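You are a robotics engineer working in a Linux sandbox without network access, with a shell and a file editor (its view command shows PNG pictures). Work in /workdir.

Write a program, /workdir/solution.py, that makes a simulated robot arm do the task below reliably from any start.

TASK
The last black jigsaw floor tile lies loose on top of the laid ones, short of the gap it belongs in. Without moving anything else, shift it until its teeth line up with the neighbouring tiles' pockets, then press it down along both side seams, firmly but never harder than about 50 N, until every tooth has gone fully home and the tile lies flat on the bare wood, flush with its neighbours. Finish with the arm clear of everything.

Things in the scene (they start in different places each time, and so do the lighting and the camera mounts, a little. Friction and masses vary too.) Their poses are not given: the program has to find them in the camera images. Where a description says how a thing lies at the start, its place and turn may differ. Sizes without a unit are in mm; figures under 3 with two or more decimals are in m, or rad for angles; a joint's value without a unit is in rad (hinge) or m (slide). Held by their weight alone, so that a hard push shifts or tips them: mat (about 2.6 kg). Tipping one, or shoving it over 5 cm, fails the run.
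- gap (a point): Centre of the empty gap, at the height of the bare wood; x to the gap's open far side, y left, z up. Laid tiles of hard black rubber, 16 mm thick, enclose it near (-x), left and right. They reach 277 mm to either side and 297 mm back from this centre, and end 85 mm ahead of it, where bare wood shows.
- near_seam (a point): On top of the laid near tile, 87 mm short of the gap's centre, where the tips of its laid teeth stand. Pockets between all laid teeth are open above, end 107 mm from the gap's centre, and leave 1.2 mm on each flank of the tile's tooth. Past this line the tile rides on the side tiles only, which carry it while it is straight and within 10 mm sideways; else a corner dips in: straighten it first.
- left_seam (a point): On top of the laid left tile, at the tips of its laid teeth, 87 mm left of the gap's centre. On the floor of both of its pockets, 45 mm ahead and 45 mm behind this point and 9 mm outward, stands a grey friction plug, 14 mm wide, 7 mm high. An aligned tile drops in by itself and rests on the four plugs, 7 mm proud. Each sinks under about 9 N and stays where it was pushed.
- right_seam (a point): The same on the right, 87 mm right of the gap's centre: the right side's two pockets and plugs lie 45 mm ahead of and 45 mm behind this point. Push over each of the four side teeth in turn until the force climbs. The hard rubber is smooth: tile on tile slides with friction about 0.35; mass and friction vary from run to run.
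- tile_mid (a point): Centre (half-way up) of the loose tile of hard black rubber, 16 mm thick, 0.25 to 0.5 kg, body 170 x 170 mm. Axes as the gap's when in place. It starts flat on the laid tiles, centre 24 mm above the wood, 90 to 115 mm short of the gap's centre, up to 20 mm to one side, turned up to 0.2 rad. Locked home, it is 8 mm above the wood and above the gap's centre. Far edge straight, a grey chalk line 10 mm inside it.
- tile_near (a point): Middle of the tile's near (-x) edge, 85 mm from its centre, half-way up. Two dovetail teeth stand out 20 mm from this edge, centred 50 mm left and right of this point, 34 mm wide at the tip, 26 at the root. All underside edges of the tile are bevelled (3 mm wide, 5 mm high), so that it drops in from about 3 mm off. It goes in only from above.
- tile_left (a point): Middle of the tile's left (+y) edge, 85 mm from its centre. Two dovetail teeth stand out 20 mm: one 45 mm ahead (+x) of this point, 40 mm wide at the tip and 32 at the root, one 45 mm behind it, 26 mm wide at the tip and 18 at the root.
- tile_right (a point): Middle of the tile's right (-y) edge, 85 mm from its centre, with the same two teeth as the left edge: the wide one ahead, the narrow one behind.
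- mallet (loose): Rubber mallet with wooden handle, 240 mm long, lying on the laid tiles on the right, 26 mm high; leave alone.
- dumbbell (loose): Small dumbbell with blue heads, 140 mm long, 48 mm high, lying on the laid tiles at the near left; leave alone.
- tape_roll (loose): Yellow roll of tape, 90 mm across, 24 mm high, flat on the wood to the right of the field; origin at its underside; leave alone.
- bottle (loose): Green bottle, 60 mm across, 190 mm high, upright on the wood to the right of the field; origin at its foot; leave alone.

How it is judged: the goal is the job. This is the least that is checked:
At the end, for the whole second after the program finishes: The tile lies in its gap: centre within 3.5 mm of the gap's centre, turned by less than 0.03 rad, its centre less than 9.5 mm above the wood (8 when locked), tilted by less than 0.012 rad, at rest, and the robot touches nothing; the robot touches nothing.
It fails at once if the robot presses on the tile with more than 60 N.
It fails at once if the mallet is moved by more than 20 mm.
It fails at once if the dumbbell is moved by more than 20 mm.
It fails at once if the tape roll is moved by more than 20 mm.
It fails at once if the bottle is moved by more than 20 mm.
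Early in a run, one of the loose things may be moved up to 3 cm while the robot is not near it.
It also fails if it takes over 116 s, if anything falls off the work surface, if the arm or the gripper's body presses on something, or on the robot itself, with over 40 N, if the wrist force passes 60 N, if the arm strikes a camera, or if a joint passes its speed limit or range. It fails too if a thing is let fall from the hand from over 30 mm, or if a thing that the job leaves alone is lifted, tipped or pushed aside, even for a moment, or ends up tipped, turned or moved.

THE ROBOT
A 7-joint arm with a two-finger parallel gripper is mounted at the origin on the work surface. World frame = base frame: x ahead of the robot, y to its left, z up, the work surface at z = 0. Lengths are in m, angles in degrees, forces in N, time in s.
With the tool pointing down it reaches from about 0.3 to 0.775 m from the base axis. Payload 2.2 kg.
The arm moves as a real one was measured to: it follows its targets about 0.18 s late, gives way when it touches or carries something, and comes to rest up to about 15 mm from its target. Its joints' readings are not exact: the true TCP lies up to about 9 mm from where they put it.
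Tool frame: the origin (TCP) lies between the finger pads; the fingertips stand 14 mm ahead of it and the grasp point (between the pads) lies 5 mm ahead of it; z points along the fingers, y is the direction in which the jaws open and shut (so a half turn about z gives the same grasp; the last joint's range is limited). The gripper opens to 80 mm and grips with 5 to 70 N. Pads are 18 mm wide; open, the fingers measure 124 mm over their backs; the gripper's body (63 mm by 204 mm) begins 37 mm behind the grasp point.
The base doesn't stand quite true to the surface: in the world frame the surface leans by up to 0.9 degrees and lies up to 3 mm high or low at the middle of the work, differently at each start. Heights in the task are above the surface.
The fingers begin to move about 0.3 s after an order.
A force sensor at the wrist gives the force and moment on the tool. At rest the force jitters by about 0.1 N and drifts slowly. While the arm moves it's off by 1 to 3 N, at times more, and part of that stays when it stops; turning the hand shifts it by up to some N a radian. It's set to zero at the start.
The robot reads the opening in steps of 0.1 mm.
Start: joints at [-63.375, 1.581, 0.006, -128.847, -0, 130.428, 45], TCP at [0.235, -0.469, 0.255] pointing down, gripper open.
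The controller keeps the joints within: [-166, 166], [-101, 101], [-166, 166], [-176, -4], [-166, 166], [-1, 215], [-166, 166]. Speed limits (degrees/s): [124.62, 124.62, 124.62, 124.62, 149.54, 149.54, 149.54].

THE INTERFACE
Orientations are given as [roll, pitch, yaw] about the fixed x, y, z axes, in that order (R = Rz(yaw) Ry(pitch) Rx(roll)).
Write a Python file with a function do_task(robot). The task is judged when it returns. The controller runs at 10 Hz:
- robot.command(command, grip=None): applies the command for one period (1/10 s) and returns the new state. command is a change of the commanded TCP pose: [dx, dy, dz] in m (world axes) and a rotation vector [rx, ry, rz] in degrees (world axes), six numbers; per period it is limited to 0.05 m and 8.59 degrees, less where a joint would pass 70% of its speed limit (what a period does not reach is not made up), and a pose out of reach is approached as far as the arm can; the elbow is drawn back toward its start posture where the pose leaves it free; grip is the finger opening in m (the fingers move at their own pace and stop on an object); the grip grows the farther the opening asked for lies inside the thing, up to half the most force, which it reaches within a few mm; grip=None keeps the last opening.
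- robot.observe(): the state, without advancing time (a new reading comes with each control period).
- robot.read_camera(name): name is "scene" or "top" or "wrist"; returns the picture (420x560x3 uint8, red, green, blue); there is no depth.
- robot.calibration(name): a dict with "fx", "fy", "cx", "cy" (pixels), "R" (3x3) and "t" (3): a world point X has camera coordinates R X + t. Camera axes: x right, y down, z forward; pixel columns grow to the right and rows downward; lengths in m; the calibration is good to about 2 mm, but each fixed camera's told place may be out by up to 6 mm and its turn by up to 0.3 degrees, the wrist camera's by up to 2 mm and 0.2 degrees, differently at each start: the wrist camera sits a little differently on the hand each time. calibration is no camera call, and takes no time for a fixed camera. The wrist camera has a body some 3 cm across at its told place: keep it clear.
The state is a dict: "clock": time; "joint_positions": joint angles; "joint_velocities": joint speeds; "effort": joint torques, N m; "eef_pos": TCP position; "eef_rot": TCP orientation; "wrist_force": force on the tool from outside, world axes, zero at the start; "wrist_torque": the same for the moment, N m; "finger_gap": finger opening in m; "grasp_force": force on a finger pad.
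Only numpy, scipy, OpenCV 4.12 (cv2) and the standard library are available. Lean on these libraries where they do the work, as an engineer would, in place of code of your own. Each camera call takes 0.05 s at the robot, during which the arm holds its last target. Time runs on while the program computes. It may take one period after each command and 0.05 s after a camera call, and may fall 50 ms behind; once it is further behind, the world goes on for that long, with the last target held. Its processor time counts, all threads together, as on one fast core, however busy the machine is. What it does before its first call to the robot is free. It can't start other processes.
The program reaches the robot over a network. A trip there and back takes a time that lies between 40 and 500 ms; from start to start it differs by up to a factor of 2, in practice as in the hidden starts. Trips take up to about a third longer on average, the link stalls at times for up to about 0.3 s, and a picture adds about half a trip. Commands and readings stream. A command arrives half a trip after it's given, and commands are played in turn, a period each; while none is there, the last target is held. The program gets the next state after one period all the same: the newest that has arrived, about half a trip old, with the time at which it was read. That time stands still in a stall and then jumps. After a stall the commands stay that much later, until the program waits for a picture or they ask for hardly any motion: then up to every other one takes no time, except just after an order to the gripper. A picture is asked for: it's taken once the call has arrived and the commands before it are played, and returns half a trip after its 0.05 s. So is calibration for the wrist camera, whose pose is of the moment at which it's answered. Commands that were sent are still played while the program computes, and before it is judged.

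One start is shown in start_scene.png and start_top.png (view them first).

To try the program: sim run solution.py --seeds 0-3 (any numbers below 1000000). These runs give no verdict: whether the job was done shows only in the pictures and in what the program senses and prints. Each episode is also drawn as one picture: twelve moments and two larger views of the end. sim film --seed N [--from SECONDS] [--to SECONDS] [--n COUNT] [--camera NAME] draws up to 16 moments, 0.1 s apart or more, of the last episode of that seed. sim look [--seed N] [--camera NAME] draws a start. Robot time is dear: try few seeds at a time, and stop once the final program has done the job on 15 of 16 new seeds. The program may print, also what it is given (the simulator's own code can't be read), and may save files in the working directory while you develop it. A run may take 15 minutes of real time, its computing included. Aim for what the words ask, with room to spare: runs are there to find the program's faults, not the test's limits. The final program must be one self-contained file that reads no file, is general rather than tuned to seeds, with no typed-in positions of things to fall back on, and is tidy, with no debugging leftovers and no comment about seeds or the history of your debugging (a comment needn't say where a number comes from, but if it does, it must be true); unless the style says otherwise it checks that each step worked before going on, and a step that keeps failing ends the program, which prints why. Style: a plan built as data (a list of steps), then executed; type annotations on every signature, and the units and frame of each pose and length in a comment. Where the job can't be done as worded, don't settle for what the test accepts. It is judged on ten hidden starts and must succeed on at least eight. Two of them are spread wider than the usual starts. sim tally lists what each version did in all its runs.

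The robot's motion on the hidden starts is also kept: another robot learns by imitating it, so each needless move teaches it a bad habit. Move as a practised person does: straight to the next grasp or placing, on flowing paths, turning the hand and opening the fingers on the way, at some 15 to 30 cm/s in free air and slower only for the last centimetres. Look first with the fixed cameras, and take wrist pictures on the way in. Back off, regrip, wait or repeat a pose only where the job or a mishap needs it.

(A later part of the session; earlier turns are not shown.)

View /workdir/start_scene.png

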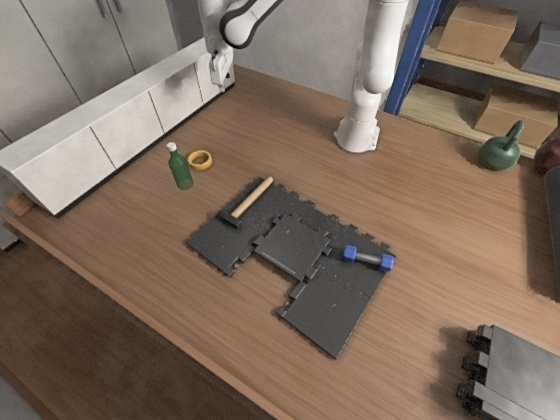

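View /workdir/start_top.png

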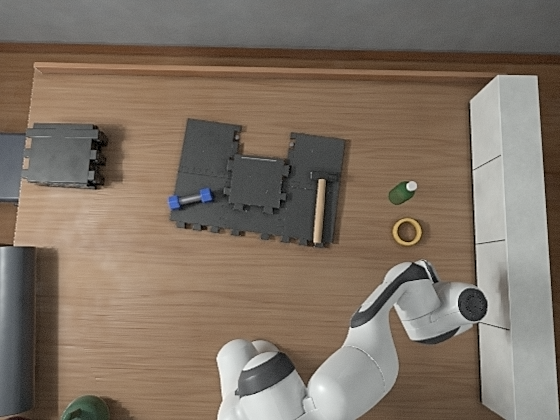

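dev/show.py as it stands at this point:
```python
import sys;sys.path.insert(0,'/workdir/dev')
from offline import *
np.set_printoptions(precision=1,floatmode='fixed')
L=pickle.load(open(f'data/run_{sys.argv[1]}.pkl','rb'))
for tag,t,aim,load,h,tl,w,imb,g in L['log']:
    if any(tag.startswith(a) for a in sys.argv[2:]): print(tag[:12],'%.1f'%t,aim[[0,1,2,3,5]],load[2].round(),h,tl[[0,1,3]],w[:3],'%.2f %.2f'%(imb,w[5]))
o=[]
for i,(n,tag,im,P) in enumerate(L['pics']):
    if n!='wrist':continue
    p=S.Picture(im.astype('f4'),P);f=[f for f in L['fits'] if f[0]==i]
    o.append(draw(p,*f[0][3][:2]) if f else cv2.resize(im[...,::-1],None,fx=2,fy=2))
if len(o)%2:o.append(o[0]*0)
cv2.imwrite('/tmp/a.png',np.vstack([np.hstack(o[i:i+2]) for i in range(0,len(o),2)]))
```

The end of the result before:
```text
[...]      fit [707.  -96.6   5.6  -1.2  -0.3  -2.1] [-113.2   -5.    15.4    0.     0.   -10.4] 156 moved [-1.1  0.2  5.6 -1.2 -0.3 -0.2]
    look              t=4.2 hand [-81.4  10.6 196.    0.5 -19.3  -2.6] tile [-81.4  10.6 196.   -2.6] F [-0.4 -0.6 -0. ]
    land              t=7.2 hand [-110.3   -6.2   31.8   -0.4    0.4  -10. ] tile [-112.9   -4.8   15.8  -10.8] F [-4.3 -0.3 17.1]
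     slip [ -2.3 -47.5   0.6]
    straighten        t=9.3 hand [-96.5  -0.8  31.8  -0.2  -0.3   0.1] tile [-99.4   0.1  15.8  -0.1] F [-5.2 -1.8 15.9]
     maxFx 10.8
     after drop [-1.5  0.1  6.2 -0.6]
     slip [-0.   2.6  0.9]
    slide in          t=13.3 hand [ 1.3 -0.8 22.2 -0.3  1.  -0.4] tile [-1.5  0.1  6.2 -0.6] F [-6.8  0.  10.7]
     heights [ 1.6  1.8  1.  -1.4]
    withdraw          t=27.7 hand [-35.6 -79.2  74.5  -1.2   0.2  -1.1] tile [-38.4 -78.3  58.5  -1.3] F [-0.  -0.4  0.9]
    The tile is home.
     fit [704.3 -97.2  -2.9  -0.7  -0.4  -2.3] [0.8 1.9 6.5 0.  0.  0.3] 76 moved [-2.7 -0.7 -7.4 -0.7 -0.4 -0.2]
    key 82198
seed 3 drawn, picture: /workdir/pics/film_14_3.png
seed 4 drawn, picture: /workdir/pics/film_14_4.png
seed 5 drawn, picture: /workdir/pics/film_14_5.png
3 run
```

```bash
cd /workdir; python3 dev/show.py 131 str sl; python3 dev/show.py 11717 str sl | head -130
```

View /workdir/pics/film_11_2.png

```text
straighten 7.3 [-96.1  -7.0  32.0   0.1  -8.2] 16.0 [-95.1  -6.8  31.7  -0.8  -0.1  -8.5] [-98.1  -4.9  -7.5] [-2.8 -0.9 18.5] 0.24 0.35
straighten 7.4 [-95.7  -6.7  32.0   0.1  -7.5] 16.0 [-95.1  -6.8  31.7  -0.8  -0.1  -8.5] [-98.1  -4.9  -7.6] [-3.4 -1.0 19.8] 0.31 0.37
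straighten 7.5 [-95.1  -6.2  32.0   0.2  -6.5] 16.0 [-95.1  -6.8  31.7  -0.8  -0.1  -8.5] [-98.1  -4.9  -7.6] [-3.6 -0.9 21.1] 0.30 0.37
straighten 7.6 [-94.3  -5.6  32.0   0.2  -5.3] 16.0 [-95.1  -6.8  31.7  -0.8  -0.0  -8.5] [-98.1  -4.9  -7.6] [-3.7 -0.9 21.4] 0.27 0.36
straighten 7.7 [-93.4  -4.9  32.0   0.3  -4.4] 16.0 [-95.1  -6.8  31.7  -0.8  -0.0  -8.5] [-98.1  -4.9  -7.5] [-3.8 -0.9 21.5] 0.18 0.28
straighten 7.8 [-92.5  -4.2  32.0   0.3  -3.5] 16.0 [-95.1  -6.7  31.7  -0.8  -0.0  -8.5] [-98.1  -4.8  -7.5] [-3.8 -1.2 21.4] 0.07 0.09
straighten 7.9 [-91.6  -3.5  32.0   0.3  -2.6] 16.0 [-95.1  -6.7  31.7  -0.8  -0.0  -8.4] [-98.0  -4.8  -7.4] [-4.4 -1.4 21.1] -0.16 -0.33
straighten 8.0 [-90.7  -2.9  32.0   0.3  -1.7] 16.0 [-94.8  -6.4  31.8  -0.8  -0.1  -8.1] [-97.8  -4.5  -7.1] [-1.9 -1.3 15.8] -0.43 -0.29
straighten 8.1 [-89.9  -2.3  32.0   0.2  -1.0] 16.0 [-94.7  -5.8  31.8  -0.8  -0.1  -7.2] [-97.7  -4.0  -6.2] [-2.0 -1.9 15.4] -0.41 -0.28
straighten 8.2 [-89.3  -1.8  32.0   0.1  -0.3] 16.0 [-94.7  -5.4  31.8  -0.8  -0.1  -6.4] [-97.8  -3.6  -5.4] [-2.1 -1.5 15.4] -0.51 -0.28
straighten 8.3 [-88.9  -1.5  32.0   0.1   0.1] 16.0 [-94.8  -4.9  31.8  -0.8  -0.1  -5.5] [-97.9  -3.2  -4.5] [-2.5 -1.5 15.4] -0.54 -0.29
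straighten 8.4 [-88.8  -1.4  32.0  -0.0   0.2] 16.0 [-94.8  -4.5  31.8  -0.8  -0.1  -4.7] [-97.9  -2.8  -3.7] [-2.7 -1.6 15.3] -0.52 -0.28
straighten 8.5 [-88.8  -1.4  32.0  -0.1   0.2] 16.0 [-94.9  -4.2  31.8  -0.8  -0.1  -4.2] [-98.0  -2.6  -3.2] [-2.6 -1.6 15.3] -0.53 -0.29
straighten 8.6 [-88.8  -1.4  32.0  -0.2   0.2] 16.0 [-94.8  -3.7  31.8  -0.8  -0.1  -3.3] [-97.9  -2.1  -2.3] [-2.1 -2.0 14.7] -0.37 -0.27
slide_in 9.2 [-92.1  -1.0  32.0  -0.1   1.0] 16.0 [-93.7  -2.1  31.9  -0.9  -0.2  -1.3] [-96.9  -0.6  -1.5] [-2.5 -2.6 15.2] 0.52 -0.15
slide_in 9.4 [-89.1  -1.0  32.0  -0.0   1.1] 16.0 [-93.6  -2.1  31.9  -0.9  -0.2  -1.3] [-96.8  -0.6  -1.5] [-2.6 -2.5 15.2] 0.53 -0.15
slide_in 9.5 [-84.6  -1.0  32.0   0.1   1.1] 16.0 [-93.6  -2.1  31.9  -0.9  -0.2  -1.3] [-96.8  -0.6  -1.5] [-2.6 -2.5 15.2] 0.52 -0.15
slide_in 9.6 [-78.6  -0.9  32.0   0.1   1.3] 16.0 [-93.5  -2.1  31.9  -0.9  -0.2  -1.2] [-96.7  -0.6  -1.4] [-2.4 -2.0 15.2] 0.44 -0.19
slide_in 9.7 [-72.6  -0.9  32.0   0.2   1.3] 16.0 [-93.3  -1.9  31.9  -0.8  -0.3  -0.9] [-96.5  -0.5  -1.1] [-2.3 -1.5 15.1] 0.23 -0.21
slide_in 9.8 [-66.6  -0.9  32.0   0.3   1.3] 16.0 [-93.1  -1.8  32.0  -0.8  -0.3  -0.7] [-96.3  -0.4  -0.9] [-3.3 -0.6 15.3] -0.10 -0.24
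slide_in 9.8 [-60.6  -0.9  32.0   0.2   1.3] 16.0 [-92.8  -1.8  32.0  -0.8  -0.3  -0.5] [-96.0  -0.3  -0.7] [-5.1 -0.3 15.6] -0.27 -0.18
slide_in 9.9 [-54.6  -0.9  32.0   0.2   1.2] 16.0 [-90.7  -1.6  32.1  -0.7  -0.4  -0.2] [-93.9  -0.2  -0.4] [-5.4  0.3 15.4] -0.57 -0.19
slide_in 10.0 [-48.6  -1.0  32.0   0.1   1.1] 16.0 [-88.4  -1.5  32.1  -0.7  -0.5  -0.1] [-91.6  -0.1  -0.4] [-5.5  0.3 15.2] -0.58 -0.22
slide_in 10.2 [-42.6  -1.0  32.0  -0.0   1.1] 16.0 [-79.5  -1.5  32.2  -0.6  -0.7  -0.1] [-82.7  -0.1  -0.3] [-5.2  0.7 15.0] -0.63 -0.19
slide_in 10.3 [-36.6  -1.0  32.0  -0.1   1.1] 16.0 [-72.9  -1.6  32.2  -0.6  -0.7  -0.1] [-76.1  -0.2  -0.3] [-5.2  0.9 14.5] -0.66 -0.21
slide_in 10.4 [-30.6  -0.9  32.0  -0.2   1.1] 16.0 [-67.2  -1.8  32.2  -0.6  -0.7  -0.1] [-70.4  -0.4  -0.3] [-5.1  0.9 14.2] -0.65 -0.19
slide_in 10.5 [-24.6  -0.8  32.0  -0.3   1.2] 16.0 [-60.6  -1.9  32.1  -0.7  -0.6  -0.1] [-63.9  -0.5  -0.4] [-5.2  0.7 14.3] -0.60 -0.19
slide_in 10.6 [-19.6  -0.7  32.0  -0.4   1.2] 16.0 [-55.6  -2.1  32.0  -0.8  -0.6  -0.2] [-58.9  -0.6  -0.4] [-4.7  0.6 14.0] -0.58 -0.19
slide_in 10.7 [-15.5  -0.6  32.0  -0.5   1.3] 16.0 [-50.2  -2.2  32.0  -0.9  -0.6  -0.2] [-53.4  -0.8  -0.4] [-5.2  0.1 14.2] -0.38 -0.11
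slide_in 10.8 [-12.1  -0.5  32.0  -0.6   1.3] 16.0 [-43.1  -2.3  32.0  -0.9  -0.6  -0.1] [-46.3  -0.9  -0.3] [-5.0 -0.1 13.8] -0.08 -0.07
slide_in 10.9 [-9.3 -0.4 32.0 -0.6  1.3] 16.0 [-36.6  -2.3  32.0  -0.9  -0.6  -0.0] [-39.8  -0.9  -0.2] [-5.1  0.2 14.1] 0.01 -0.03
slide_in 11.0 [-7.1 -0.3 32.0 -0.6  1.3] 16.0 [-31.7  -2.2  32.0  -1.0  -0.6   0.0] [-35.0  -0.8  -0.2] [-4.5  0.1 14.4] 0.11 -0.02
slide_in 11.1 [-5.2 -0.3 32.0 -0.6  1.3] 16.0 [-27.0  -2.0  32.0  -1.0  -0.6   0.1] [-30.2  -0.6  -0.1] [-5.0  0.5 14.8] 0.14 -0.00
slide_in 11.2 [-3.7 -0.4 32.0 -0.6  1.2] 16.0 [-22.6  -1.7  32.0  -1.0  -0.6   0.1] [-25.9  -0.3  -0.1] [-4.8 -0.1 14.7] 0.33 0.01
slide_in 11.2 [-2.4 -0.5 32.0 -0.5  1.2] 16.0 [-19.6  -1.5  32.0  -1.0  -0.6   0.2] [-22.8  -0.1  -0.1] [-5.1 -0.0 14.7] 0.32 0.00
slide_in 11.3 [-1.3 -0.6 32.0 -0.5  1.2] 16.0 [-17.2  -1.3  32.0  -1.0  -0.6   0.2] [-20.4   0.1  -0.1] [-5.1 -0.0 14.6] 0.33 -0.01
slide_in 11.5 [-0.2 -0.6 32.0 -0.4  1.2] 16.0 [-13.1  -1.1  32.0  -1.0  -0.5   0.2] [-16.3   0.3  -0.1] [-5.0  0.1 14.7] 0.28 0.01
slide_in 11.6 [ 0.9 -0.7 32.0 -0.4  1.2] 16.0 [-11.1  -1.0  32.0  -1.0  -0.5   0.2] [-14.3   0.4  -0.0] [-5.2  0.0 14.6] 0.27 0.04
slide_in 11.7 [ 2.0 -0.8 32.0 -0.3  1.2] 16.0 [-9.6 -0.9 32.0 -1.0 -0.5  0.2] [-12.8   0.5   0.0] [-4.9  0.4 14.7] 0.15 0.07
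slide_in 11.8 [ 3.1 -0.9 32.0 -0.3  1.2] 16.0 [-8.2 -0.9 32.0 -1.0 -0.5  0.3] [-11.4   0.5   0.1] [-4.9  0.4 14.7] 0.10 0.11
slide_in 11.9 [ 4.2 -0.9 32.0 -0.3  1.2] 16.0 [-7.0 -0.9 32.0 -1.0 -0.5  0.4] [-10.2   0.5   0.2] [-4.9  0.1 14.9] 0.16 0.14
slide_in 11.9 [ 5.3 -0.9 32.0 -0.2  1.1] 16.0 [-6.2 -0.9 32.0 -1.0 -0.5  0.4] [-9.4  0.5  0.2] [-5.0  0.1 15.0] 0.17 0.16
slide_in 12.0 [ 6.4 -1.0 32.0 -0.2  1.1] 16.0 [-5.3 -0.9 31.9 -0.9 -0.5  0.5] [-8.6  0.4  0.3] [-4.7 -0.2 14.7] 0.36 0.20
slide_in 12.2 [ 7.5 -1.0 32.0 -0.1  1.0] 16.0 [-3.4 -0.9 31.7 -0.7 -0.5  0.5] [-6.7  0.5  0.3] [-4.7 -0.3 14.5] 0.74 0.22
slide_in 12.2 [ 8.6 -1.0 32.0 -0.0  1.0] 16.0 [-2.1 -0.8 31.5 -0.6 -0.5  0.5] [-5.4  0.6  0.3] [-4.4  0.2 14.2] 0.64 0.21
slide_in 12.3 [ 9.7 -1.1 32.0  0.1  1.0] 16.0 [-1.1 -0.7 31.5 -0.5 -0.5  0.5] [-4.4  0.7  0.2] [-4.8 -0.1 14.7] 0.69 0.22
slide_in 12.5 [10.8 -1.2 32.0  0.2  1.0] 16.0 [-0.4 -0.6 31.4 -0.5 -0.4  0.4] [-3.6  0.8  0.2] [-5.2 -0.0 14.5] 0.69 0.22
slide_in 12.6 [11.9 -1.3 32.0  0.3  1.0] 16.0 [ 0.3 -0.6 31.3 -0.5 -0.3  0.4] [-2.9  0.8  0.1] [-5.7  0.0 14.6] 0.66 0.19
slide_in 12.7 [13.0 -1.4 32.0  0.4  1.0] 16.0 [ 0.7 -0.5 31.2 -0.4 -0.3  0.3] [-2.5  0.8  0.1] [-6.2  0.2 15.2] 0.59 0.16
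slide_in 12.8 [14.1 -1.4 32.0  0.5  1.0] 16.0 [ 0.8 -0.6 31.2 -0.4 -0.1  0.3] [-2.4  0.8  0.0] [-7.0  0.3 15.1] 0.47 0.18
slide_in 12.8 [15.2 -1.5 32.0  0.6  1.0] 16.0 [ 0.9 -0.6 31.2 -0.3  0.1  0.2] [-2.3  0.8  0.0] [-7.8  0.3 15.6] 0.42 0.16
slide_in 13.0 [16.3 -1.5 32.0  0.7  1.1] 16.0 [ 1.0 -0.6 31.2 -0.3  0.2  0.2] [-2.2  0.8 -0.0] [-8.2  0.5 15.7] 0.28 0.12
slide_in 13.1 [17.4 -1.6 32.0  0.7  1.1] 16.0 [ 1.1 -0.7 31.2 -0.3  0.4  0.2] [-2.2  0.7 -0.0] [-8.8  0.5 15.8] 0.21 0.09
slide_in 13.2 [18.5 -1.6 32.0  0.8  1.1] 16.0 [ 1.1 -0.7 31.2 -0.3  0.5  0.2] [-2.1  0.7 -0.1] [-9.3  0.6 15.8] 0.13 0.07
slide_in 13.3 [19.6 -1.7 32.0  0.8  1.1] 16.0 [ 1.3 -0.7 31.1 -0.2  0.7  0.1] [-1.9  0.7 -0.1] [-10.0   1.0  16.2] -0.06 -0.04
slide_in 13.4 [20.7 -1.7 32.0  0.8  1.1] 16.0 [ 1.7 -0.6 31.1 -0.2  0.8 -0.0] [-1.6  0.8 -0.2] [-10.2   1.7  16.4] -0.35 -0.45
slide_in 13.4 [21.8 -1.8 32.0  0.7  1.2] 16.0 [ 1.9 -0.7 31.1 -0.1  0.9 -0.1] [-1.3  0.8 -0.4] [-10.5   1.6  16.5] -0.39 -0.43
slide_in 13.6 [22.9 -1.8 32.0  0.7  1.3] 16.0 [ 2.1 -0.7 31.2 -0.1  1.1 -0.2] [-1.2  0.7 -0.4] [-11.2   1.2  16.3] -0.29 -0.40
slide_in 13.6 [24.0 -1.8 32.0  0.6  1.3] 16.0 [ 2.2 -0.8 31.2 -0.1  1.2 -0.3] [-1.0  0.6 -0.5] [-11.5   1.5  16.3] -0.29 -0.40
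slide_in 13.7 [25.1 -1.9 32.0  0.6  1.4] 16.0 [ 2.4 -0.8 31.2 -0.0  1.3 -0.3] [-0.9  0.6 -0.6] [-12.1   1.6  16.8] -0.26 -0.44
slide_in 13.9 [26.2 -1.9 32.0  0.5  1.4] 16.0 [ 5.1 -0.9 31.2 -0.0  1.1 -0.3] [ 1.8  0.5 -0.6] [-7.8  0.8 13.4] 0.17 -0.10
slide_in 13.9 [27.3 -1.9 32.0  0.5  1.5] 16.0 [ 8.5 -0.8 30.6  0.0  0.9 -0.1] [ 5.3  0.6 -0.3] [-2.7 -0.0 10.1] 0.47 0.10
slide_in 14.1 [28.4 -2.0 32.0  0.6  1.4] 16.0 [12.8 -1.7 28.6  0.0  0.6  0.2] [ 9.6 -0.3  0.0] [-5.8 -2.4 11.4] 0.38 0.31
slide_in 14.2 [29.5 -1.6 32.0  0.7  1.3] 16.0 [15.0 -3.6 22.7 -0.1  0.7  0.2] [11.8 -2.2  0.0] [-7.2  0.4 18.4] -0.95 -0.29
straighten 7.5 [-95.9   6.1  32.0   0.8  -9.5] 16.0 [-94.7   6.5  31.9  -0.6  -0.0 -10.3] [-97.5   8.9 -10.7] [-5.2 -1.7 15.2] 1.03 0.29
straighten 7.7 [-95.6   5.8  32.0   1.0  -8.9] 16.0 [-94.9   6.5  31.7  -0.5   0.0 -10.4] [-97.6   8.9 -10.7] [-2.7 -1.6 15.3] 1.05 0.16
straighten 7.8 [-95.1   5.3  32.0   1.1  -8.0] 16.0 [-95.0   6.5  31.6  -0.4   0.1 -10.5] [-97.7   8.9 -10.8] [-1.7 -1.6 14.2] 0.99 0.13
straighten 7.9 [-94.5   4.7  32.0   1.3  -6.8] 16.0 [-95.1   6.6  31.5  -0.3   0.1 -10.5] [-97.8   8.9 -10.9] [-1.7 -1.7 14.3] 1.01 0.13
straighten 8.0 [-93.8   3.9  32.0   1.5  -5.6] 16.0 [-95.1   6.6  31.4  -0.1   0.2 -10.5] [-97.8   8.9 -10.9] [-1.5 -1.7 14.7] 1.00 0.14
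straighten 8.1 [-93.1   3.1  32.0   1.6  -4.6] 16.0 [-95.1   6.6  31.4  -0.0   0.2 -10.5] [-97.8   8.9 -10.9] [-1.3 -1.0 14.8] 0.57 0.05
straighten 8.2 [-92.4   2.3  32.0   1.7  -3.5] 16.0 [-95.1   6.6  31.4   0.0   0.2 -10.5] [-97.8   8.9 -10.8] [-1.0 -0.5 14.7] 0.15 -0.17
straighten 8.3 [-91.6   1.4  32.0   1.8  -2.4] 16.0 [-95.1   6.5  31.4   0.0   0.2 -10.4] [-97.8   8.9 -10.8] [-1.1  0.5 15.0] -0.20 -0.37
straighten 8.4 [-90.9   0.6  32.0   1.7  -1.4] 16.0 [-95.1   6.5  31.4   0.1   0.2  -9.9] [-97.8   8.8 -10.3] [-2.7  1.5 16.6] -0.43 -0.40
straighten 8.5 [-90.2  -0.1  32.0   1.7  -0.4] 16.0 [-95.1   6.4  31.3   0.1   0.2  -8.9] [-97.9   8.6  -9.2] [-3.3  1.9 18.0] -0.52 -0.41
straighten 8.6 [-89.7  -0.8  32.0   1.6   0.4] 16.0 [-95.1   6.1  31.3   0.1   0.2  -7.8] [-97.9   8.4  -8.1] [-4.1  2.8 18.8] -0.67 -0.41
straighten 8.7 [-89.2  -1.3  32.0   1.5   1.0] 16.0 [-95.1   5.7  31.4   0.1   0.2  -6.6] [-98.0   7.9  -6.9] [-4.5  3.6 20.1] -0.74 -0.38
straighten 8.8 [-88.9  -1.6  32.0   1.3   1.4] 16.0 [-95.0   5.4  31.4   0.1   0.2  -5.7] [-98.0   7.5  -6.0] [-4.2  3.7 19.5] -0.71 -0.37
straighten 8.9 [-88.8  -1.7  32.0   1.2   1.6] 16.0 [-95.0   4.8  31.4   0.1   0.2  -4.5] [-98.0   6.9  -4.9] [-4.0  3.9 19.4] -0.75 -0.36
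straighten 8.9 [-88.8  -1.7  32.0   1.1   1.6] 16.0 [-95.0   4.5  31.4   0.1   0.2  -4.0] [-98.0   6.6  -4.4] [-3.8  4.1 19.3] -0.77 -0.35
straighten 9.1 [-88.8  -1.7  32.0   0.9   1.6] 16.0 [-95.0   3.7  31.4   0.1   0.2  -2.4] [-98.0   5.7  -2.8] [-4.1  3.9 19.3] -0.71 -0.34
straighten 15.0 [-88.8   3.2  32.0   0.4  -5.6] 16.0 [-88.9   3.4  31.6  -0.3   0.4  -6.0] [-91.8   5.4  -7.1] [-3.5 -0.1 14.3] 0.64 0.17
straighten 15.1 [-88.7   2.9  32.0   0.5  -4.9] 16.0 [-88.9   3.4  31.6  -0.3   0.4  -6.0] [-91.8   5.4  -7.1] [-3.3 -0.1 14.3] 0.64 0.15
straighten 15.2 [-88.7   2.5  32.0   0.6  -3.7] 16.0 [-89.0   3.4  31.6  -0.3   0.4  -6.0] [-91.8   5.4  -7.1] [-3.0 -0.2 15.2] 0.70 0.13
straighten 15.3 [-88.7   1.9  32.0   0.7  -2.6] 16.0 [-89.0   3.4  31.6  -0.3   0.4  -6.0] [-91.9   5.4  -7.1] [-3.2 -0.2 15.9] 0.70 0.14
straighten 15.4 [-88.6   1.2  32.0   0.8  -1.7] 16.0 [-89.0   3.4  31.6  -0.3   0.4  -6.0] [-91.9   5.4  -7.1] [-3.2 -0.3 16.1] 0.72 0.15
straighten 15.5 [-88.6   0.5  32.0   0.9  -0.7] 16.0 [-89.0   3.4  31.6  -0.3   0.4  -6.0] [-91.9   5.4  -7.1] [-3.2 -0.2 16.1] 0.70 0.14
straighten 15.6 [-88.6  -0.1  32.0   1.1   0.2] 16.0 [-88.9   3.3  31.5  -0.3   0.4  -5.8] [-91.8   5.4  -6.9] [-2.5 -0.0 15.6] 0.72 0.09
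straighten 15.7 [-88.6  -0.7  32.0   1.2   1.0] 16.0 [-88.4   3.2  31.5  -0.2   0.3  -5.2] [-91.3   5.2  -6.3] [-1.0  2.0 15.2] 0.68 0.01
straighten 15.8 [-88.5  -1.2  32.0   1.3   1.7] 16.0 [-87.7   3.0  31.5  -0.2   0.1  -4.3] [-90.7   5.0  -5.5] [-0.2  3.4 14.9] 0.62 -0.05
straighten 15.9 [-88.5  -1.5  32.0   1.4   2.2] 16.0 [-87.1   3.0  31.4  -0.1  -0.1  -3.5] [-90.0   4.9  -4.6] [ 0.6  3.9 14.7] 0.39 -0.23
straighten 16.0 [-88.5  -1.6  32.0   1.5   2.3] 16.0 [-86.9   2.6  31.4  -0.1  -0.1  -2.9] [-89.9   4.5  -4.0] [ 0.1  3.7 14.9] -0.09 -0.29
straighten 16.1 [-88.5  -1.6  32.0   1.5   2.3] 16.0 [-86.9   2.0  31.4  -0.0  -0.1  -2.1] [-89.9   3.8  -3.3] [-2.1  4.7 16.3] -0.70 -0.29
straighten 16.2 [-88.5  -1.6  32.0   1.3   2.3] 16.0 [-87.1   1.7  31.4   0.0  -0.1  -1.3] [-90.1   3.5  -2.4] [-6.5  5.0 22.6] -1.10 -0.37
straighten 22.1 [-87.2   1.3  32.0   0.7  -3.7] 16.0 [-87.3   1.4  31.6  -0.3   0.4  -4.0] [-90.2   3.2  -5.1] [-3.7 -1.2 15.2] 0.97 0.18
straighten 22.2 [-87.1   1.1  32.0   0.9  -2.9] 16.0 [-87.3   1.4  31.6  -0.3   0.4  -4.0] [-90.2   3.2  -5.1] [-3.6 -1.1 15.2] 0.95 0.17
straighten 22.3 [-87.1   0.8  32.0   1.0  -1.8] 16.0 [-87.3   1.4  31.6  -0.3   0.4  -4.0] [-90.2   3.2  -5.1] [-3.6 -1.1 15.4] 0.96 0.16
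straighten 22.4 [-87.1   0.4  32.0   1.2  -1.0] 16.0 [-87.3   1.4  31.6  -0.3   0.4  -4.0] [-90.3   3.2  -5.1] [-3.3 -1.4 15.5] 0.99 0.15
straighten 22.5 [-87.1   0.0  32.0   1.4  -0.2] 16.0 [-87.4   1.4  31.6  -0.3   0.4  -4.0] [-90.3   3.2  -5.2] [-3.5 -1.7 15.7] 1.02 0.17
straighten 22.6 [-87.0  -0.4  32.0   1.6   0.6] 16.0 [-87.4   1.4  31.5  -0.3   0.4  -4.1] [-90.4   3.2  -5.2] [-3.6 -1.5 16.1] 1.04 0.18
straighten 22.7 [-87.0  -0.8  32.0   1.7   1.2] 16.0 [-87.3   1.3  31.5  -0.2   0.4  -3.9] [-90.2   3.1  -5.0] [-2.0  0.1 14.7] 0.93 0.07
straighten 22.8 [-87.0  -1.1  32.0   1.9   1.8] 16.0 [-86.9   1.2  31.5  -0.2   0.3  -3.4] [-89.9   3.0  -4.5] [-1.0  0.8 14.7] 0.89 -0.00
straighten 22.9 [-87.0  -1.3  32.0   2.0   2.2] 16.0 [-86.6   1.1  31.4  -0.1   0.2  -2.9] [-89.6   2.9  -4.1] [-1.3  1.9 14.7] 0.20 -0.30
straighten 23.0 [-87.0  -1.4  32.0   2.1   2.3] 16.0 [-86.6   1.0  31.4  -0.0   0.2  -2.5] [-89.6   2.7  -3.7] [-4.4  2.7 17.6] -0.51 -0.37
straighten 23.1 [-87.0  -1.4  32.0   2.0   2.3] 16.0 [-86.9   0.9  31.4   0.1   0.3  -1.9] [-89.9   2.6  -3.0] [-7.4  3.1 22.2] -0.87 -0.39
straighten 23.2 [-87.0  -1.4  32.0   1.8   2.3] 16.0 [-87.1   0.8  31.5   0.2   0.3  -1.3] [-90.2   2.5  -2.5] [-6.9  3.3 21.8] -0.90 -0.41
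slide_in 24.0 [-85.4  -2.0  32.0   1.7   6.0] 16.0 [-87.0   0.2  31.8   0.6   0.2   0.5] [-90.1   1.7  -3.8] [-7.1  3.2 21.9] -0.94 -0.42
slide_in 24.1 [-82.4  -2.1  32.0   1.5   6.3] 16.0 [-87.0   0.2  31.9   0.6   0.2   0.5] [-90.1   1.7  -3.8] [-7.1  3.2 22.0] -0.93 -0.42
slide_in 24.1 [-77.9  -2.2  32.0   1.4   6.6] 16.0 [-87.0   0.2  31.9   0.6   0.2   0.5] [-90.1   1.7  -3.8] [-7.1  3.2 21.9] -0.93 -0.43
slide_in 24.2 [-71.9  -2.3  32.0   1.2   6.8] 16.0 [-87.0   0.2  31.9   0.6   0.2   0.5] [-90.1   1.7  -3.8] [-7.1  3.3 21.9] -0.93 -0.43
slide_in 24.3 [-65.9  -2.4  32.0   1.0   7.1] 16.0 [-87.0   0.2  31.9   0.6   0.2   0.5] [-90.1   1.7  -3.8] [-7.2  3.1 22.0] -0.93 -0.45
slide_in 24.5 [-59.9  -2.5  32.0   0.9   7.4] 16.0 [-87.0  -0.1  32.0   0.6   0.2   2.2] [-90.1   1.3  -2.1] [-7.4  2.2 21.1] -0.90 -0.40
slide_in 24.6 [-53.9  -2.5  32.0   0.7   6.8] 16.0 [-86.9  -0.3  32.1   0.6   0.2   3.3] [-90.1   1.1  -0.9] [-6.9  1.0 18.8] -0.81 -0.38
slide_in 24.7 [-47.9  -2.5  32.0   0.6   6.4] 16.0 [-86.3  -0.3  32.2   0.6   0.1   3.9] [-89.5   1.0  -0.3] [-6.2 -0.0 14.0] -0.54 -0.30
slide_in 24.8 [-41.9  -2.6  32.0   0.5   6.2] 16.0 [-83.3  -0.3  32.2   0.6  -0.1   4.4] [-86.4   1.0   0.1] [-6.2  0.5 13.8] -0.65 -0.27
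slide_in 24.9 [-35.9  -2.7  32.0   0.4   6.0] 16.0 [-78.2  -0.3  32.2   0.6  -0.3   4.7] [-81.4   1.0   0.4] [-5.9  0.7 13.9] -0.70 -0.25
slide_in 24.9 [-29.9  -2.7  32.0   0.3   5.9] 16.0 [-75.3  -0.3  32.2   0.6  -0.3   4.8] [-78.5   1.0   0.6] [-5.7  0.9 13.5] -0.73 -0.22
slide_in 25.0 [-23.9  -2.8  32.0   0.1   5.8] 16.0 [-70.7  -0.4  32.2   0.6  -0.4   4.9] [-73.9   0.9   0.6] [-5.9  0.8 13.3] -0.70 -0.22
slide_in 25.1 [-19.0  -2.8  32.0   0.0   5.7] 16.0 [-64.5  -0.4  32.3   0.6  -0.4   4.9] [-67.7   0.8   0.6] [-5.8  0.6 13.5] -0.68 -0.22
slide_in 25.3 [-15.0  -2.9  32.0  -0.1   5.7] 16.0 [-56.3  -0.6  32.4   0.6  -0.5   4.8] [-59.5   0.7   0.6] [-5.6  0.1 13.0] -0.56 -0.22
slide_in 25.4 [-11.8  -2.9  32.0  -0.2   5.6] 16.0 [-50.3  -0.7  32.4   0.6  -0.5   4.8] [-53.5   0.5   0.6] [-6.1  0.1 13.6] -0.56 -0.21
slide_in 25.5 [-9.1 -2.8 32.0 -0.3  5.6] 16.0 [-43.4  -1.0  32.3   0.5  -0.5   4.8] [-46.6   0.3   0.5] [-6.3  0.3 14.0] -0.59 -0.22
slide_in 25.6 [-6.9 -2.7 32.0 -0.4  5.6] 16.0 [-39.2  -1.2  32.3   0.5  -0.4   4.8] [-42.4   0.1   0.6] [-6.1  0.2 13.7] -0.55 -0.21
slide_in 25.7 [-5.0 -2.7 32.0 -0.5  5.5] 16.0 [-34.5  -1.3  32.2   0.4  -0.4   4.8] [-37.7  -0.0   0.6] [-5.7  0.2 14.0] -0.57 -0.21
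slide_in 25.8 [-3.6 -2.7 32.0 -0.6  5.5] 16.0 [-31.0  -1.4  32.2   0.3  -0.4   4.9] [-34.2  -0.1   0.6] [-5.1 -0.0 13.6] -0.51 -0.21
slide_in 25.9 [-2.3 -2.6 32.0 -0.7  5.4] 16.0 [-24.4  -1.5  32.1   0.2  -0.4   4.9] [-27.6  -0.3   0.6] [-5.5 -0.0 13.5] -0.52 -0.20
slide_in 26.0 [-1.2 -2.5 32.0 -0.8  5.4] 16.0 [-22.1  -1.6  32.1   0.1  -0.4   4.9] [-25.3  -0.3   0.6] [-5.7  0.0 13.9] -0.53 -0.21
slide_in 26.1 [-0.1 -2.5 32.0 -0.9  5.3] 16.0 [-18.4  -1.7  32.0   0.0  -0.3   4.9] [-21.6  -0.4   0.7] [-5.8  0.2 13.9] -0.58 -0.21
slide_in 26.2 [ 1.0 -2.4 32.0 -1.0  5.3] 16.0 [-15.2  -1.7  32.0  -0.1  -0.3   5.0] [-18.4  -0.4   0.7] [-5.9 -0.1 13.6] -0.51 -0.20
slide_in 26.3 [ 2.1 -2.4 32.0 -1.0  5.2] 16.0 [-12.5  -1.8  31.9  -0.2  -0.3   5.0] [-15.7  -0.5   0.7] [-6.1 -0.1 13.4] -0.49 -0.19
slide_in 26.4 [ 3.2 -2.3 32.0 -1.1  5.1] 16.0 [-11.6  -1.8  31.9  -0.2  -0.3   5.0] [-14.8  -0.5   0.8] [-5.9  0.1 13.4] -0.56 -0.21
slide_in 26.4 [ 4.3 -2.3 32.0 -1.2  5.1] 16.0 [-11.4  -1.8  31.9  -0.2  -0.3   5.0] [-14.6  -0.5   0.8] [-5.9  0.1 13.3] -0.53 -0.21
slide_in 26.6 [ 5.4 -2.3 32.0 -1.3  5.0] 16.0 [-7.9 -1.7 31.9 -0.3 -0.3  5.1] [-11.1  -0.4   0.8] [-6.0 -1.0 13.7] 0.34 0.17
slide_in 26.7 [ 6.4 -2.3 32.0 -1.3  5.0] 16.0 [-7.0 -1.6 31.9 -0.3 -0.3  5.1] [-10.2  -0.4   0.8] [-6.0 -1.1 13.8] 0.50 0.20
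slide_in 26.8 [ 7.5 -2.3 32.0 -1.2  4.9] 16.0 [-6.1 -1.6 31.9 -0.3 -0.2  5.1] [-9.3 -0.3  0.8] [-6.0 -1.3 14.0] 0.58 0.20
slide_in 26.9 [ 8.6 -2.3 32.0 -1.1  4.8] 16.0 [-4.9 -1.5 32.0 -0.4 -0.2  5.1] [-8.1 -0.2  0.8] [-6.2 -1.2 14.0] 0.67 0.19
slide_in 27.0 [ 9.7 -2.3 32.0 -1.0  4.8] 16.0 [-4.1 -1.4 32.0 -0.4 -0.2  5.1] [-7.3 -0.2  0.9] [-6.3 -1.0 13.7] 0.72 0.20
slide_in 27.1 [10.8 -2.3 32.0 -0.8  4.7] 16.0 [-2.9 -1.3 32.0 -0.4 -0.2  5.2] [-6.1 -0.0  0.9] [-6.1 -1.0 13.9] 0.82 0.25
slide_in 27.2 [11.9 -2.4 32.0 -0.7  4.6] 16.0 [-2.0 -1.2 32.1 -0.5 -0.2  5.2] [-5.2  0.0  0.9] [-6.0 -1.1 13.8] 0.86 0.27
slide_in 27.3 [13.0 -2.4 32.0 -0.5  4.6] 16.0 [-0.7 -1.1 32.1 -0.5 -0.2  5.2] [-3.9  0.1  0.9] [-6.1 -0.9 13.9] 0.87 0.27
slide_in 27.4 [14.1 -2.5 32.0 -0.4  4.5] 16.0 [ 0.3 -1.1 32.1 -0.5 -0.1  5.2] [-2.9  0.2  0.9] [-6.3 -0.7 14.0] 0.85 0.26
slide_in 27.5 [15.2 -2.5 32.0 -0.3  4.4] 16.0 [ 1.2 -1.1 32.1 -0.5 -0.1  5.2] [-2.0  0.2  0.9] [-6.1 -0.7 13.8] 0.87 0.25
slide_in 27.6 [16.3 -2.5 32.0 -0.1  4.4] 16.0 [ 2.2 -1.1 32.1 -0.5 -0.1  5.2] [-1.0  0.2  0.9] [-6.0 -0.8 13.7] 0.90 0.24
slide_in 27.7 [17.4 -2.5 32.0  0.1  4.3] 16.0 [ 3.6 -1.1 32.1 -0.5 -0.1  5.2] [0.3 0.1 0.9] [-6.0 -0.5 13.9] 0.82 0.23
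slide_in 27.8 [18.5 -2.5 32.0  0.2  4.2] 16.0 [ 4.6 -1.1 32.1 -0.5 -0.1  5.2] [1.4 0.1 0.9] [-5.9 -0.6 14.0] 0.82 0.21
slide_in 27.9 [19.6 -2.5 32.0  0.3  4.2] 16.0 [ 5.9 -1.1 32.2 -0.5 -0.1  5.2] [2.7 0.1 0.9] [-6.0 -0.5 14.0] 0.79 0.19
slide_in 28.0 [20.7 -2.6 32.0  0.5  4.1] 16.0 [ 7.1 -1.1 32.2 -0.5 -0.1  5.2] [3.9 0.1 0.9] [-5.8 -0.4 13.8] 0.75 0.20
slide_in 28.1 [21.8 -2.6 32.0  0.6  4.1] 16.0 [ 7.8 -1.1 32.2 -0.5 -0.1  5.2] [4.6 0.1 0.9] [-6.0 -0.5 13.9] 0.77 0.21
slide_in 28.2 [22.9 -2.6 32.0  0.7  4.0] 16.0 [ 9.0 -1.1 32.2 -0.5 -0.0  5.2] [5.8 0.1 0.9] [-5.9 -0.4 13.7] 0.73 0.20
slide_in 28.2 [24.0 -2.6 32.0  0.9  3.9] 16.0 [ 9.8 -1.1 32.2 -0.5 -0.0  5.2] [6.6 0.1 0.9] [-5.7 -0.6 13.8] 0.75 0.17
slide_in 28.4 [25.1 -2.6 32.0  1.0  3.9] 16.0 [11.0 -1.1 32.2 -0.5 -0.0  5.1] [7.8 0.1 0.9] [-6.0 -0.6 14.1] 0.69 0.17
slide_in 28.5 [26.2 -2.6 32.0  1.1  3.8] 16.0 [12.4 -1.1 32.2 -0.4 -0.0  5.1] [9.2 0.2 0.8] [-5.6 -0.3 13.8] 0.46 0.15
slide_in 28.6 [27.3 -2.6 32.0  1.2  3.8] 16.0 [13.6 -1.1 32.2 -0.4 -0.0  5.1] [10.4  0.1  0.8] [-5.8 -0.3 13.8] 0.32 0.12
slide_in 28.7 [28.4 -2.6 32.0  1.2  3.7] 16.0 [15.0 -1.2 32.2 -0.4 -0.0  5.0] [11.8  0.1  0.8] [-5.5 -0.0 13.7] 0.10 0.07
slide_in 28.8 [29.5 -2.6 32.0  1.3  3.7] 16.0 [16.5 -1.3 32.3 -0.4 -0.0  5.0] [13.3 -0.1  0.7] [-5.3  0.1 13.9] -0.07 0.05
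straighten 34.3 [12.0  5.3 32.0 -0.4 10.9] 16.0 [12.2  5.3 32.5 -0.2  0.2 11.1] [ 8.7  0.7 12.7] [-4.5  0.6 12.3] -0.59 -0.21
straighten 34.5 [11.5  5.2 32.0 -0.5 10.2] 16.0 [12.1  5.3 32.5 -0.2  0.2 11.1] [ 8.6  0.7 12.7] [-3.5  0.6 13.0] -0.64 -0.15
straighten 34.5 [10.6  5.1 32.0 -0.6  9.3] 16.0 [12.1  5.3 32.5 -0.2  0.2 11.1] [ 8.6  0.7 12.7] [-3.5  0.6 13.0] -0.64 -0.15
straighten 34.7 [ 9.5  5.0 32.0 -0.7  8.0] 16.0 [12.0  5.3 32.4 -0.2  0.2 11.1] [ 8.6  0.7 12.7] [-3.6  0.5 14.7] -0.68 -0.16
straighten 34.8 [ 8.2  4.8 32.0 -0.8  6.6] 16.0 [12.0  5.3 32.4 -0.2  0.2 11.1] [ 8.6  0.7 12.7] [-3.5  0.5 14.9] -0.71 -0.16
straighten 34.9 [ 6.8  4.7 32.0 -0.9  5.4] 16.0 [12.0  5.3 32.4 -0.2  0.2 11.1] [ 8.5  0.7 12.7] [-3.3  0.6 15.1] -0.71 -0.14
straighten 35.0 [ 5.2  4.5 32.0 -1.0  4.2] 16.0 [12.0  5.3 32.3 -0.2  0.2 11.0] [ 8.5  0.7 12.6] [-0.9  0.5 13.8] -0.68 -0.04
straighten 35.0 [ 3.6  4.4 32.0 -1.2  2.9] 16.0 [12.1  5.3 32.2 -0.3  0.2 10.8] [ 8.6  0.7 12.4] [ 1.0  0.4 13.1] -0.64 0.07
straighten 35.1 [ 2.1  4.2 32.0 -1.3  1.7] 16.0 [12.4  5.4 32.1 -0.4  0.2 10.4] [ 8.8  0.8 12.0] [ 1.1 -0.5 14.0] -0.16 0.58
straighten 35.2 [ 0.6  4.1 32.0 -1.3  0.5] 16.0 [12.0  5.3 32.0 -0.5  0.2  9.9] [ 8.4  0.8 11.5] [-2.0 -0.4 19.4] 0.70 0.46
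straighten 35.4 [-0.7  3.9 32.0 -1.2 -0.6] 16.0 [10.8  5.1 32.0 -0.6  0.3  8.5] [ 7.1  0.7 10.1] [-1.8 -0.1 19.1] 0.91 0.22
straighten 35.5 [-1.9  3.8 32.0 -1.0 -1.5] 16.0 [ 9.6  5.0 32.0 -0.6  0.4  7.1] [5.8 0.7 8.6] [-1.4 -0.1 18.8] 0.92 0.15
straighten 35.6 [-2.7  3.7 32.0 -0.9 -2.2] 16.0 [ 8.4  5.0 32.1 -0.6  0.5  5.6] [4.5 0.7 7.2] [-1.0 -0.3 18.5] 0.96 0.13
straighten 35.7 [-3.3  3.7 32.0 -0.7 -2.6] 16.0 [ 7.3  4.9 32.1 -0.7  0.5  4.3] [3.3 0.8 5.9] [-0.2 -0.4 18.6] 0.97 0.11
straighten 35.8 [-3.5  3.6 32.0 -0.5 -2.8] 16.0 [ 6.4  4.9 32.2 -0.8  0.6  3.2] [2.3 0.8 4.8] [-0.0 -0.4 18.7] 1.00 0.11
straighten 35.9 [-3.5  3.6 32.0 -0.4 -2.8] 16.0 [ 5.2  5.0 32.2 -0.8  0.5  1.8] [1.0 1.0 3.4] [ 0.4  0.0 18.4] 0.93 0.07
straighten 36.0 [-3.5  3.6 32.0 -0.2 -2.8] 16.0 [ 4.2  5.0 32.1 -0.7  0.5  0.7] [-0.0  1.1  2.3] [ 0.2 -0.2 18.3] 0.98 0.07
straighten 36.7 [-2.6  3.9 32.0 -0.2 -2.6] 14.0 [ 2.5  5.1 31.9 -0.4  0.2 -1.4] [-1.9  1.4 12.5] [ 0.8 -0.4 17.9] 0.82 0.17
straighten 36.8 [-0.5  4.4 31.9 -0.3 -2.1] 8.0 [ 2.5  5.1 31.9 -0.4  0.2 -1.4] [-1.9  1.4 12.5] [ 0.8 -0.3 17.8] 0.80 0.17
straighten 36.9 [ 1.5  4.9 31.9 -0.4 -1.6] 2.0 [ 2.5  5.1 31.9 -0.4  0.2 -1.4] [-1.9  1.4 12.5] [ 0.8 -0.4 17.8] 0.83 0.16
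straighten 37.0 [ 2.5  5.1 31.9 -0.4 -1.4] 0.0 [ 2.5  5.1 31.9 -0.4  0.2 -1.4] [-1.9  1.4 12.5] [ 0.8 -0.3 17.9] 0.81 0.16
straighten 37.1 [ 2.5  5.1 36.1 -0.4 -1.4] 0.0 [ 2.5  5.1 32.0 -0.4  0.2 -1.4] [-1.9  1.4 12.5] [ 1.2 -0.1 14.6] 0.66 0.08
straighten 37.2 [ 2.5  5.1 47.2 -0.4 -1.4] 0.0 [ 2.6  5.1 32.2 -0.4  0.2 -1.4] [-1.8  1.4 12.5] [ 1.4 -0.0 10.5] 0.56 -0.00
straighten 37.3 [ 2.5  5.1 62.9 -0.4 -1.4] 0.0 [ 2.8  5.1 32.4 -0.4  0.1 -1.4] [-1.6  1.4 12.5] [1.6 0.4 5.1] 0.27 -0.07
straighten 37.4 [ 2.5  5.1 80.9 -0.4 -1.4] 0.0 [ 2.8  5.1 32.5 -0.4  0.1 -1.4] [-1.6  1.4 12.5] [1.5 0.7 2.4] 0.10 -0.07
straighten 37.5 [ 2.5  5.1 99.0 -0.4 -1.4] 0.0 [ 2.9  5.1 32.7 -0.4  0.1 -1.4] [-1.5  1.4 12.5] [0.5 0.4 0.1] 0.02 -0.03
straighten 37.6 [  2.5   5.1 114.7  -0.4  -1.4] 0.0 [ 3.0  5.2 33.0 -0.4  0.1 -1.4] [-1.4  1.4 12.5] [-0.1  0.0 -0.8] 0.03 -0.01
straighten 37.6 [  2.5   5.1 125.8  -0.4  -1.4] 0.0 [ 3.0  5.2 33.0 -0.4  0.1 -1.4] [-1.4  1.4 12.5] [-0.1  0.0 -0.8] 0.03 -0.01
straighten 37.8 [  2.5   5.1 130.0  -0.4  -1.4] 0.0 [ 6.0  5.4 47.2 -0.3 -0.3 -1.4] [ 1.6  1.6 12.5] [ 0.2  0.5 -1.7] -0.08 -0.01
straighten 37.9 [  2.5   5.1 130.0  -0.4  -1.4] 0.0 [ 7.2  5.5 57.5 -0.3 -0.4 -1.4] [ 2.8  1.8 12.5] [-0.5 -0.3 -0.5] 0.10 -0.01
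straighten 38.0 [  2.5   5.1 130.0  -0.4  -1.4] 0.0 [ 9.1  5.9 79.6 -0.2 -0.4 -1.4] [ 4.7  2.1 12.5] [-0.2 -0.0  0.8] 0.03 -0.00
```

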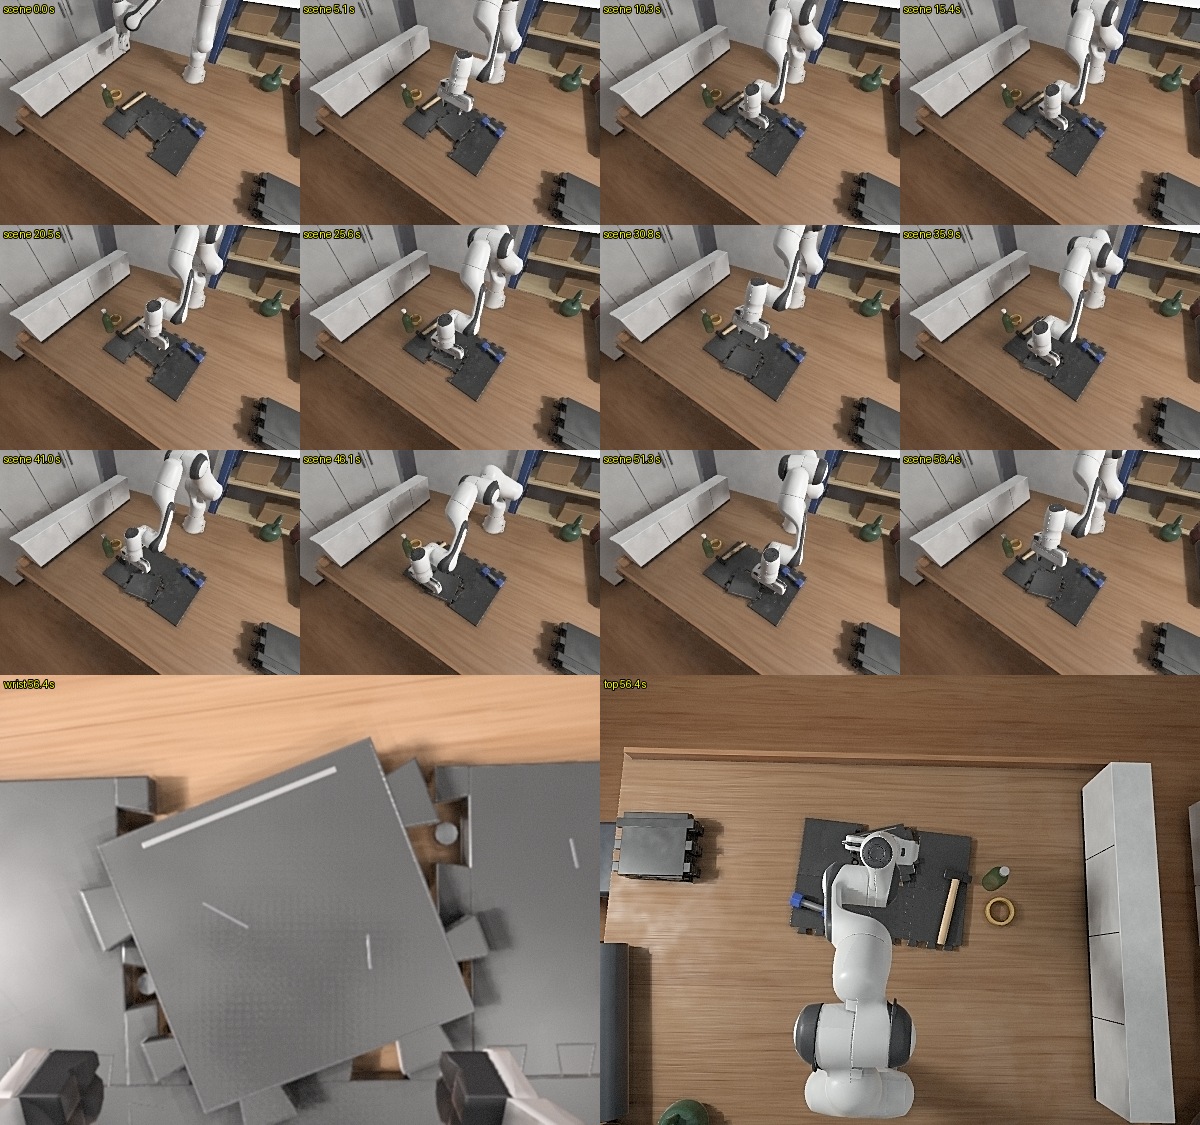

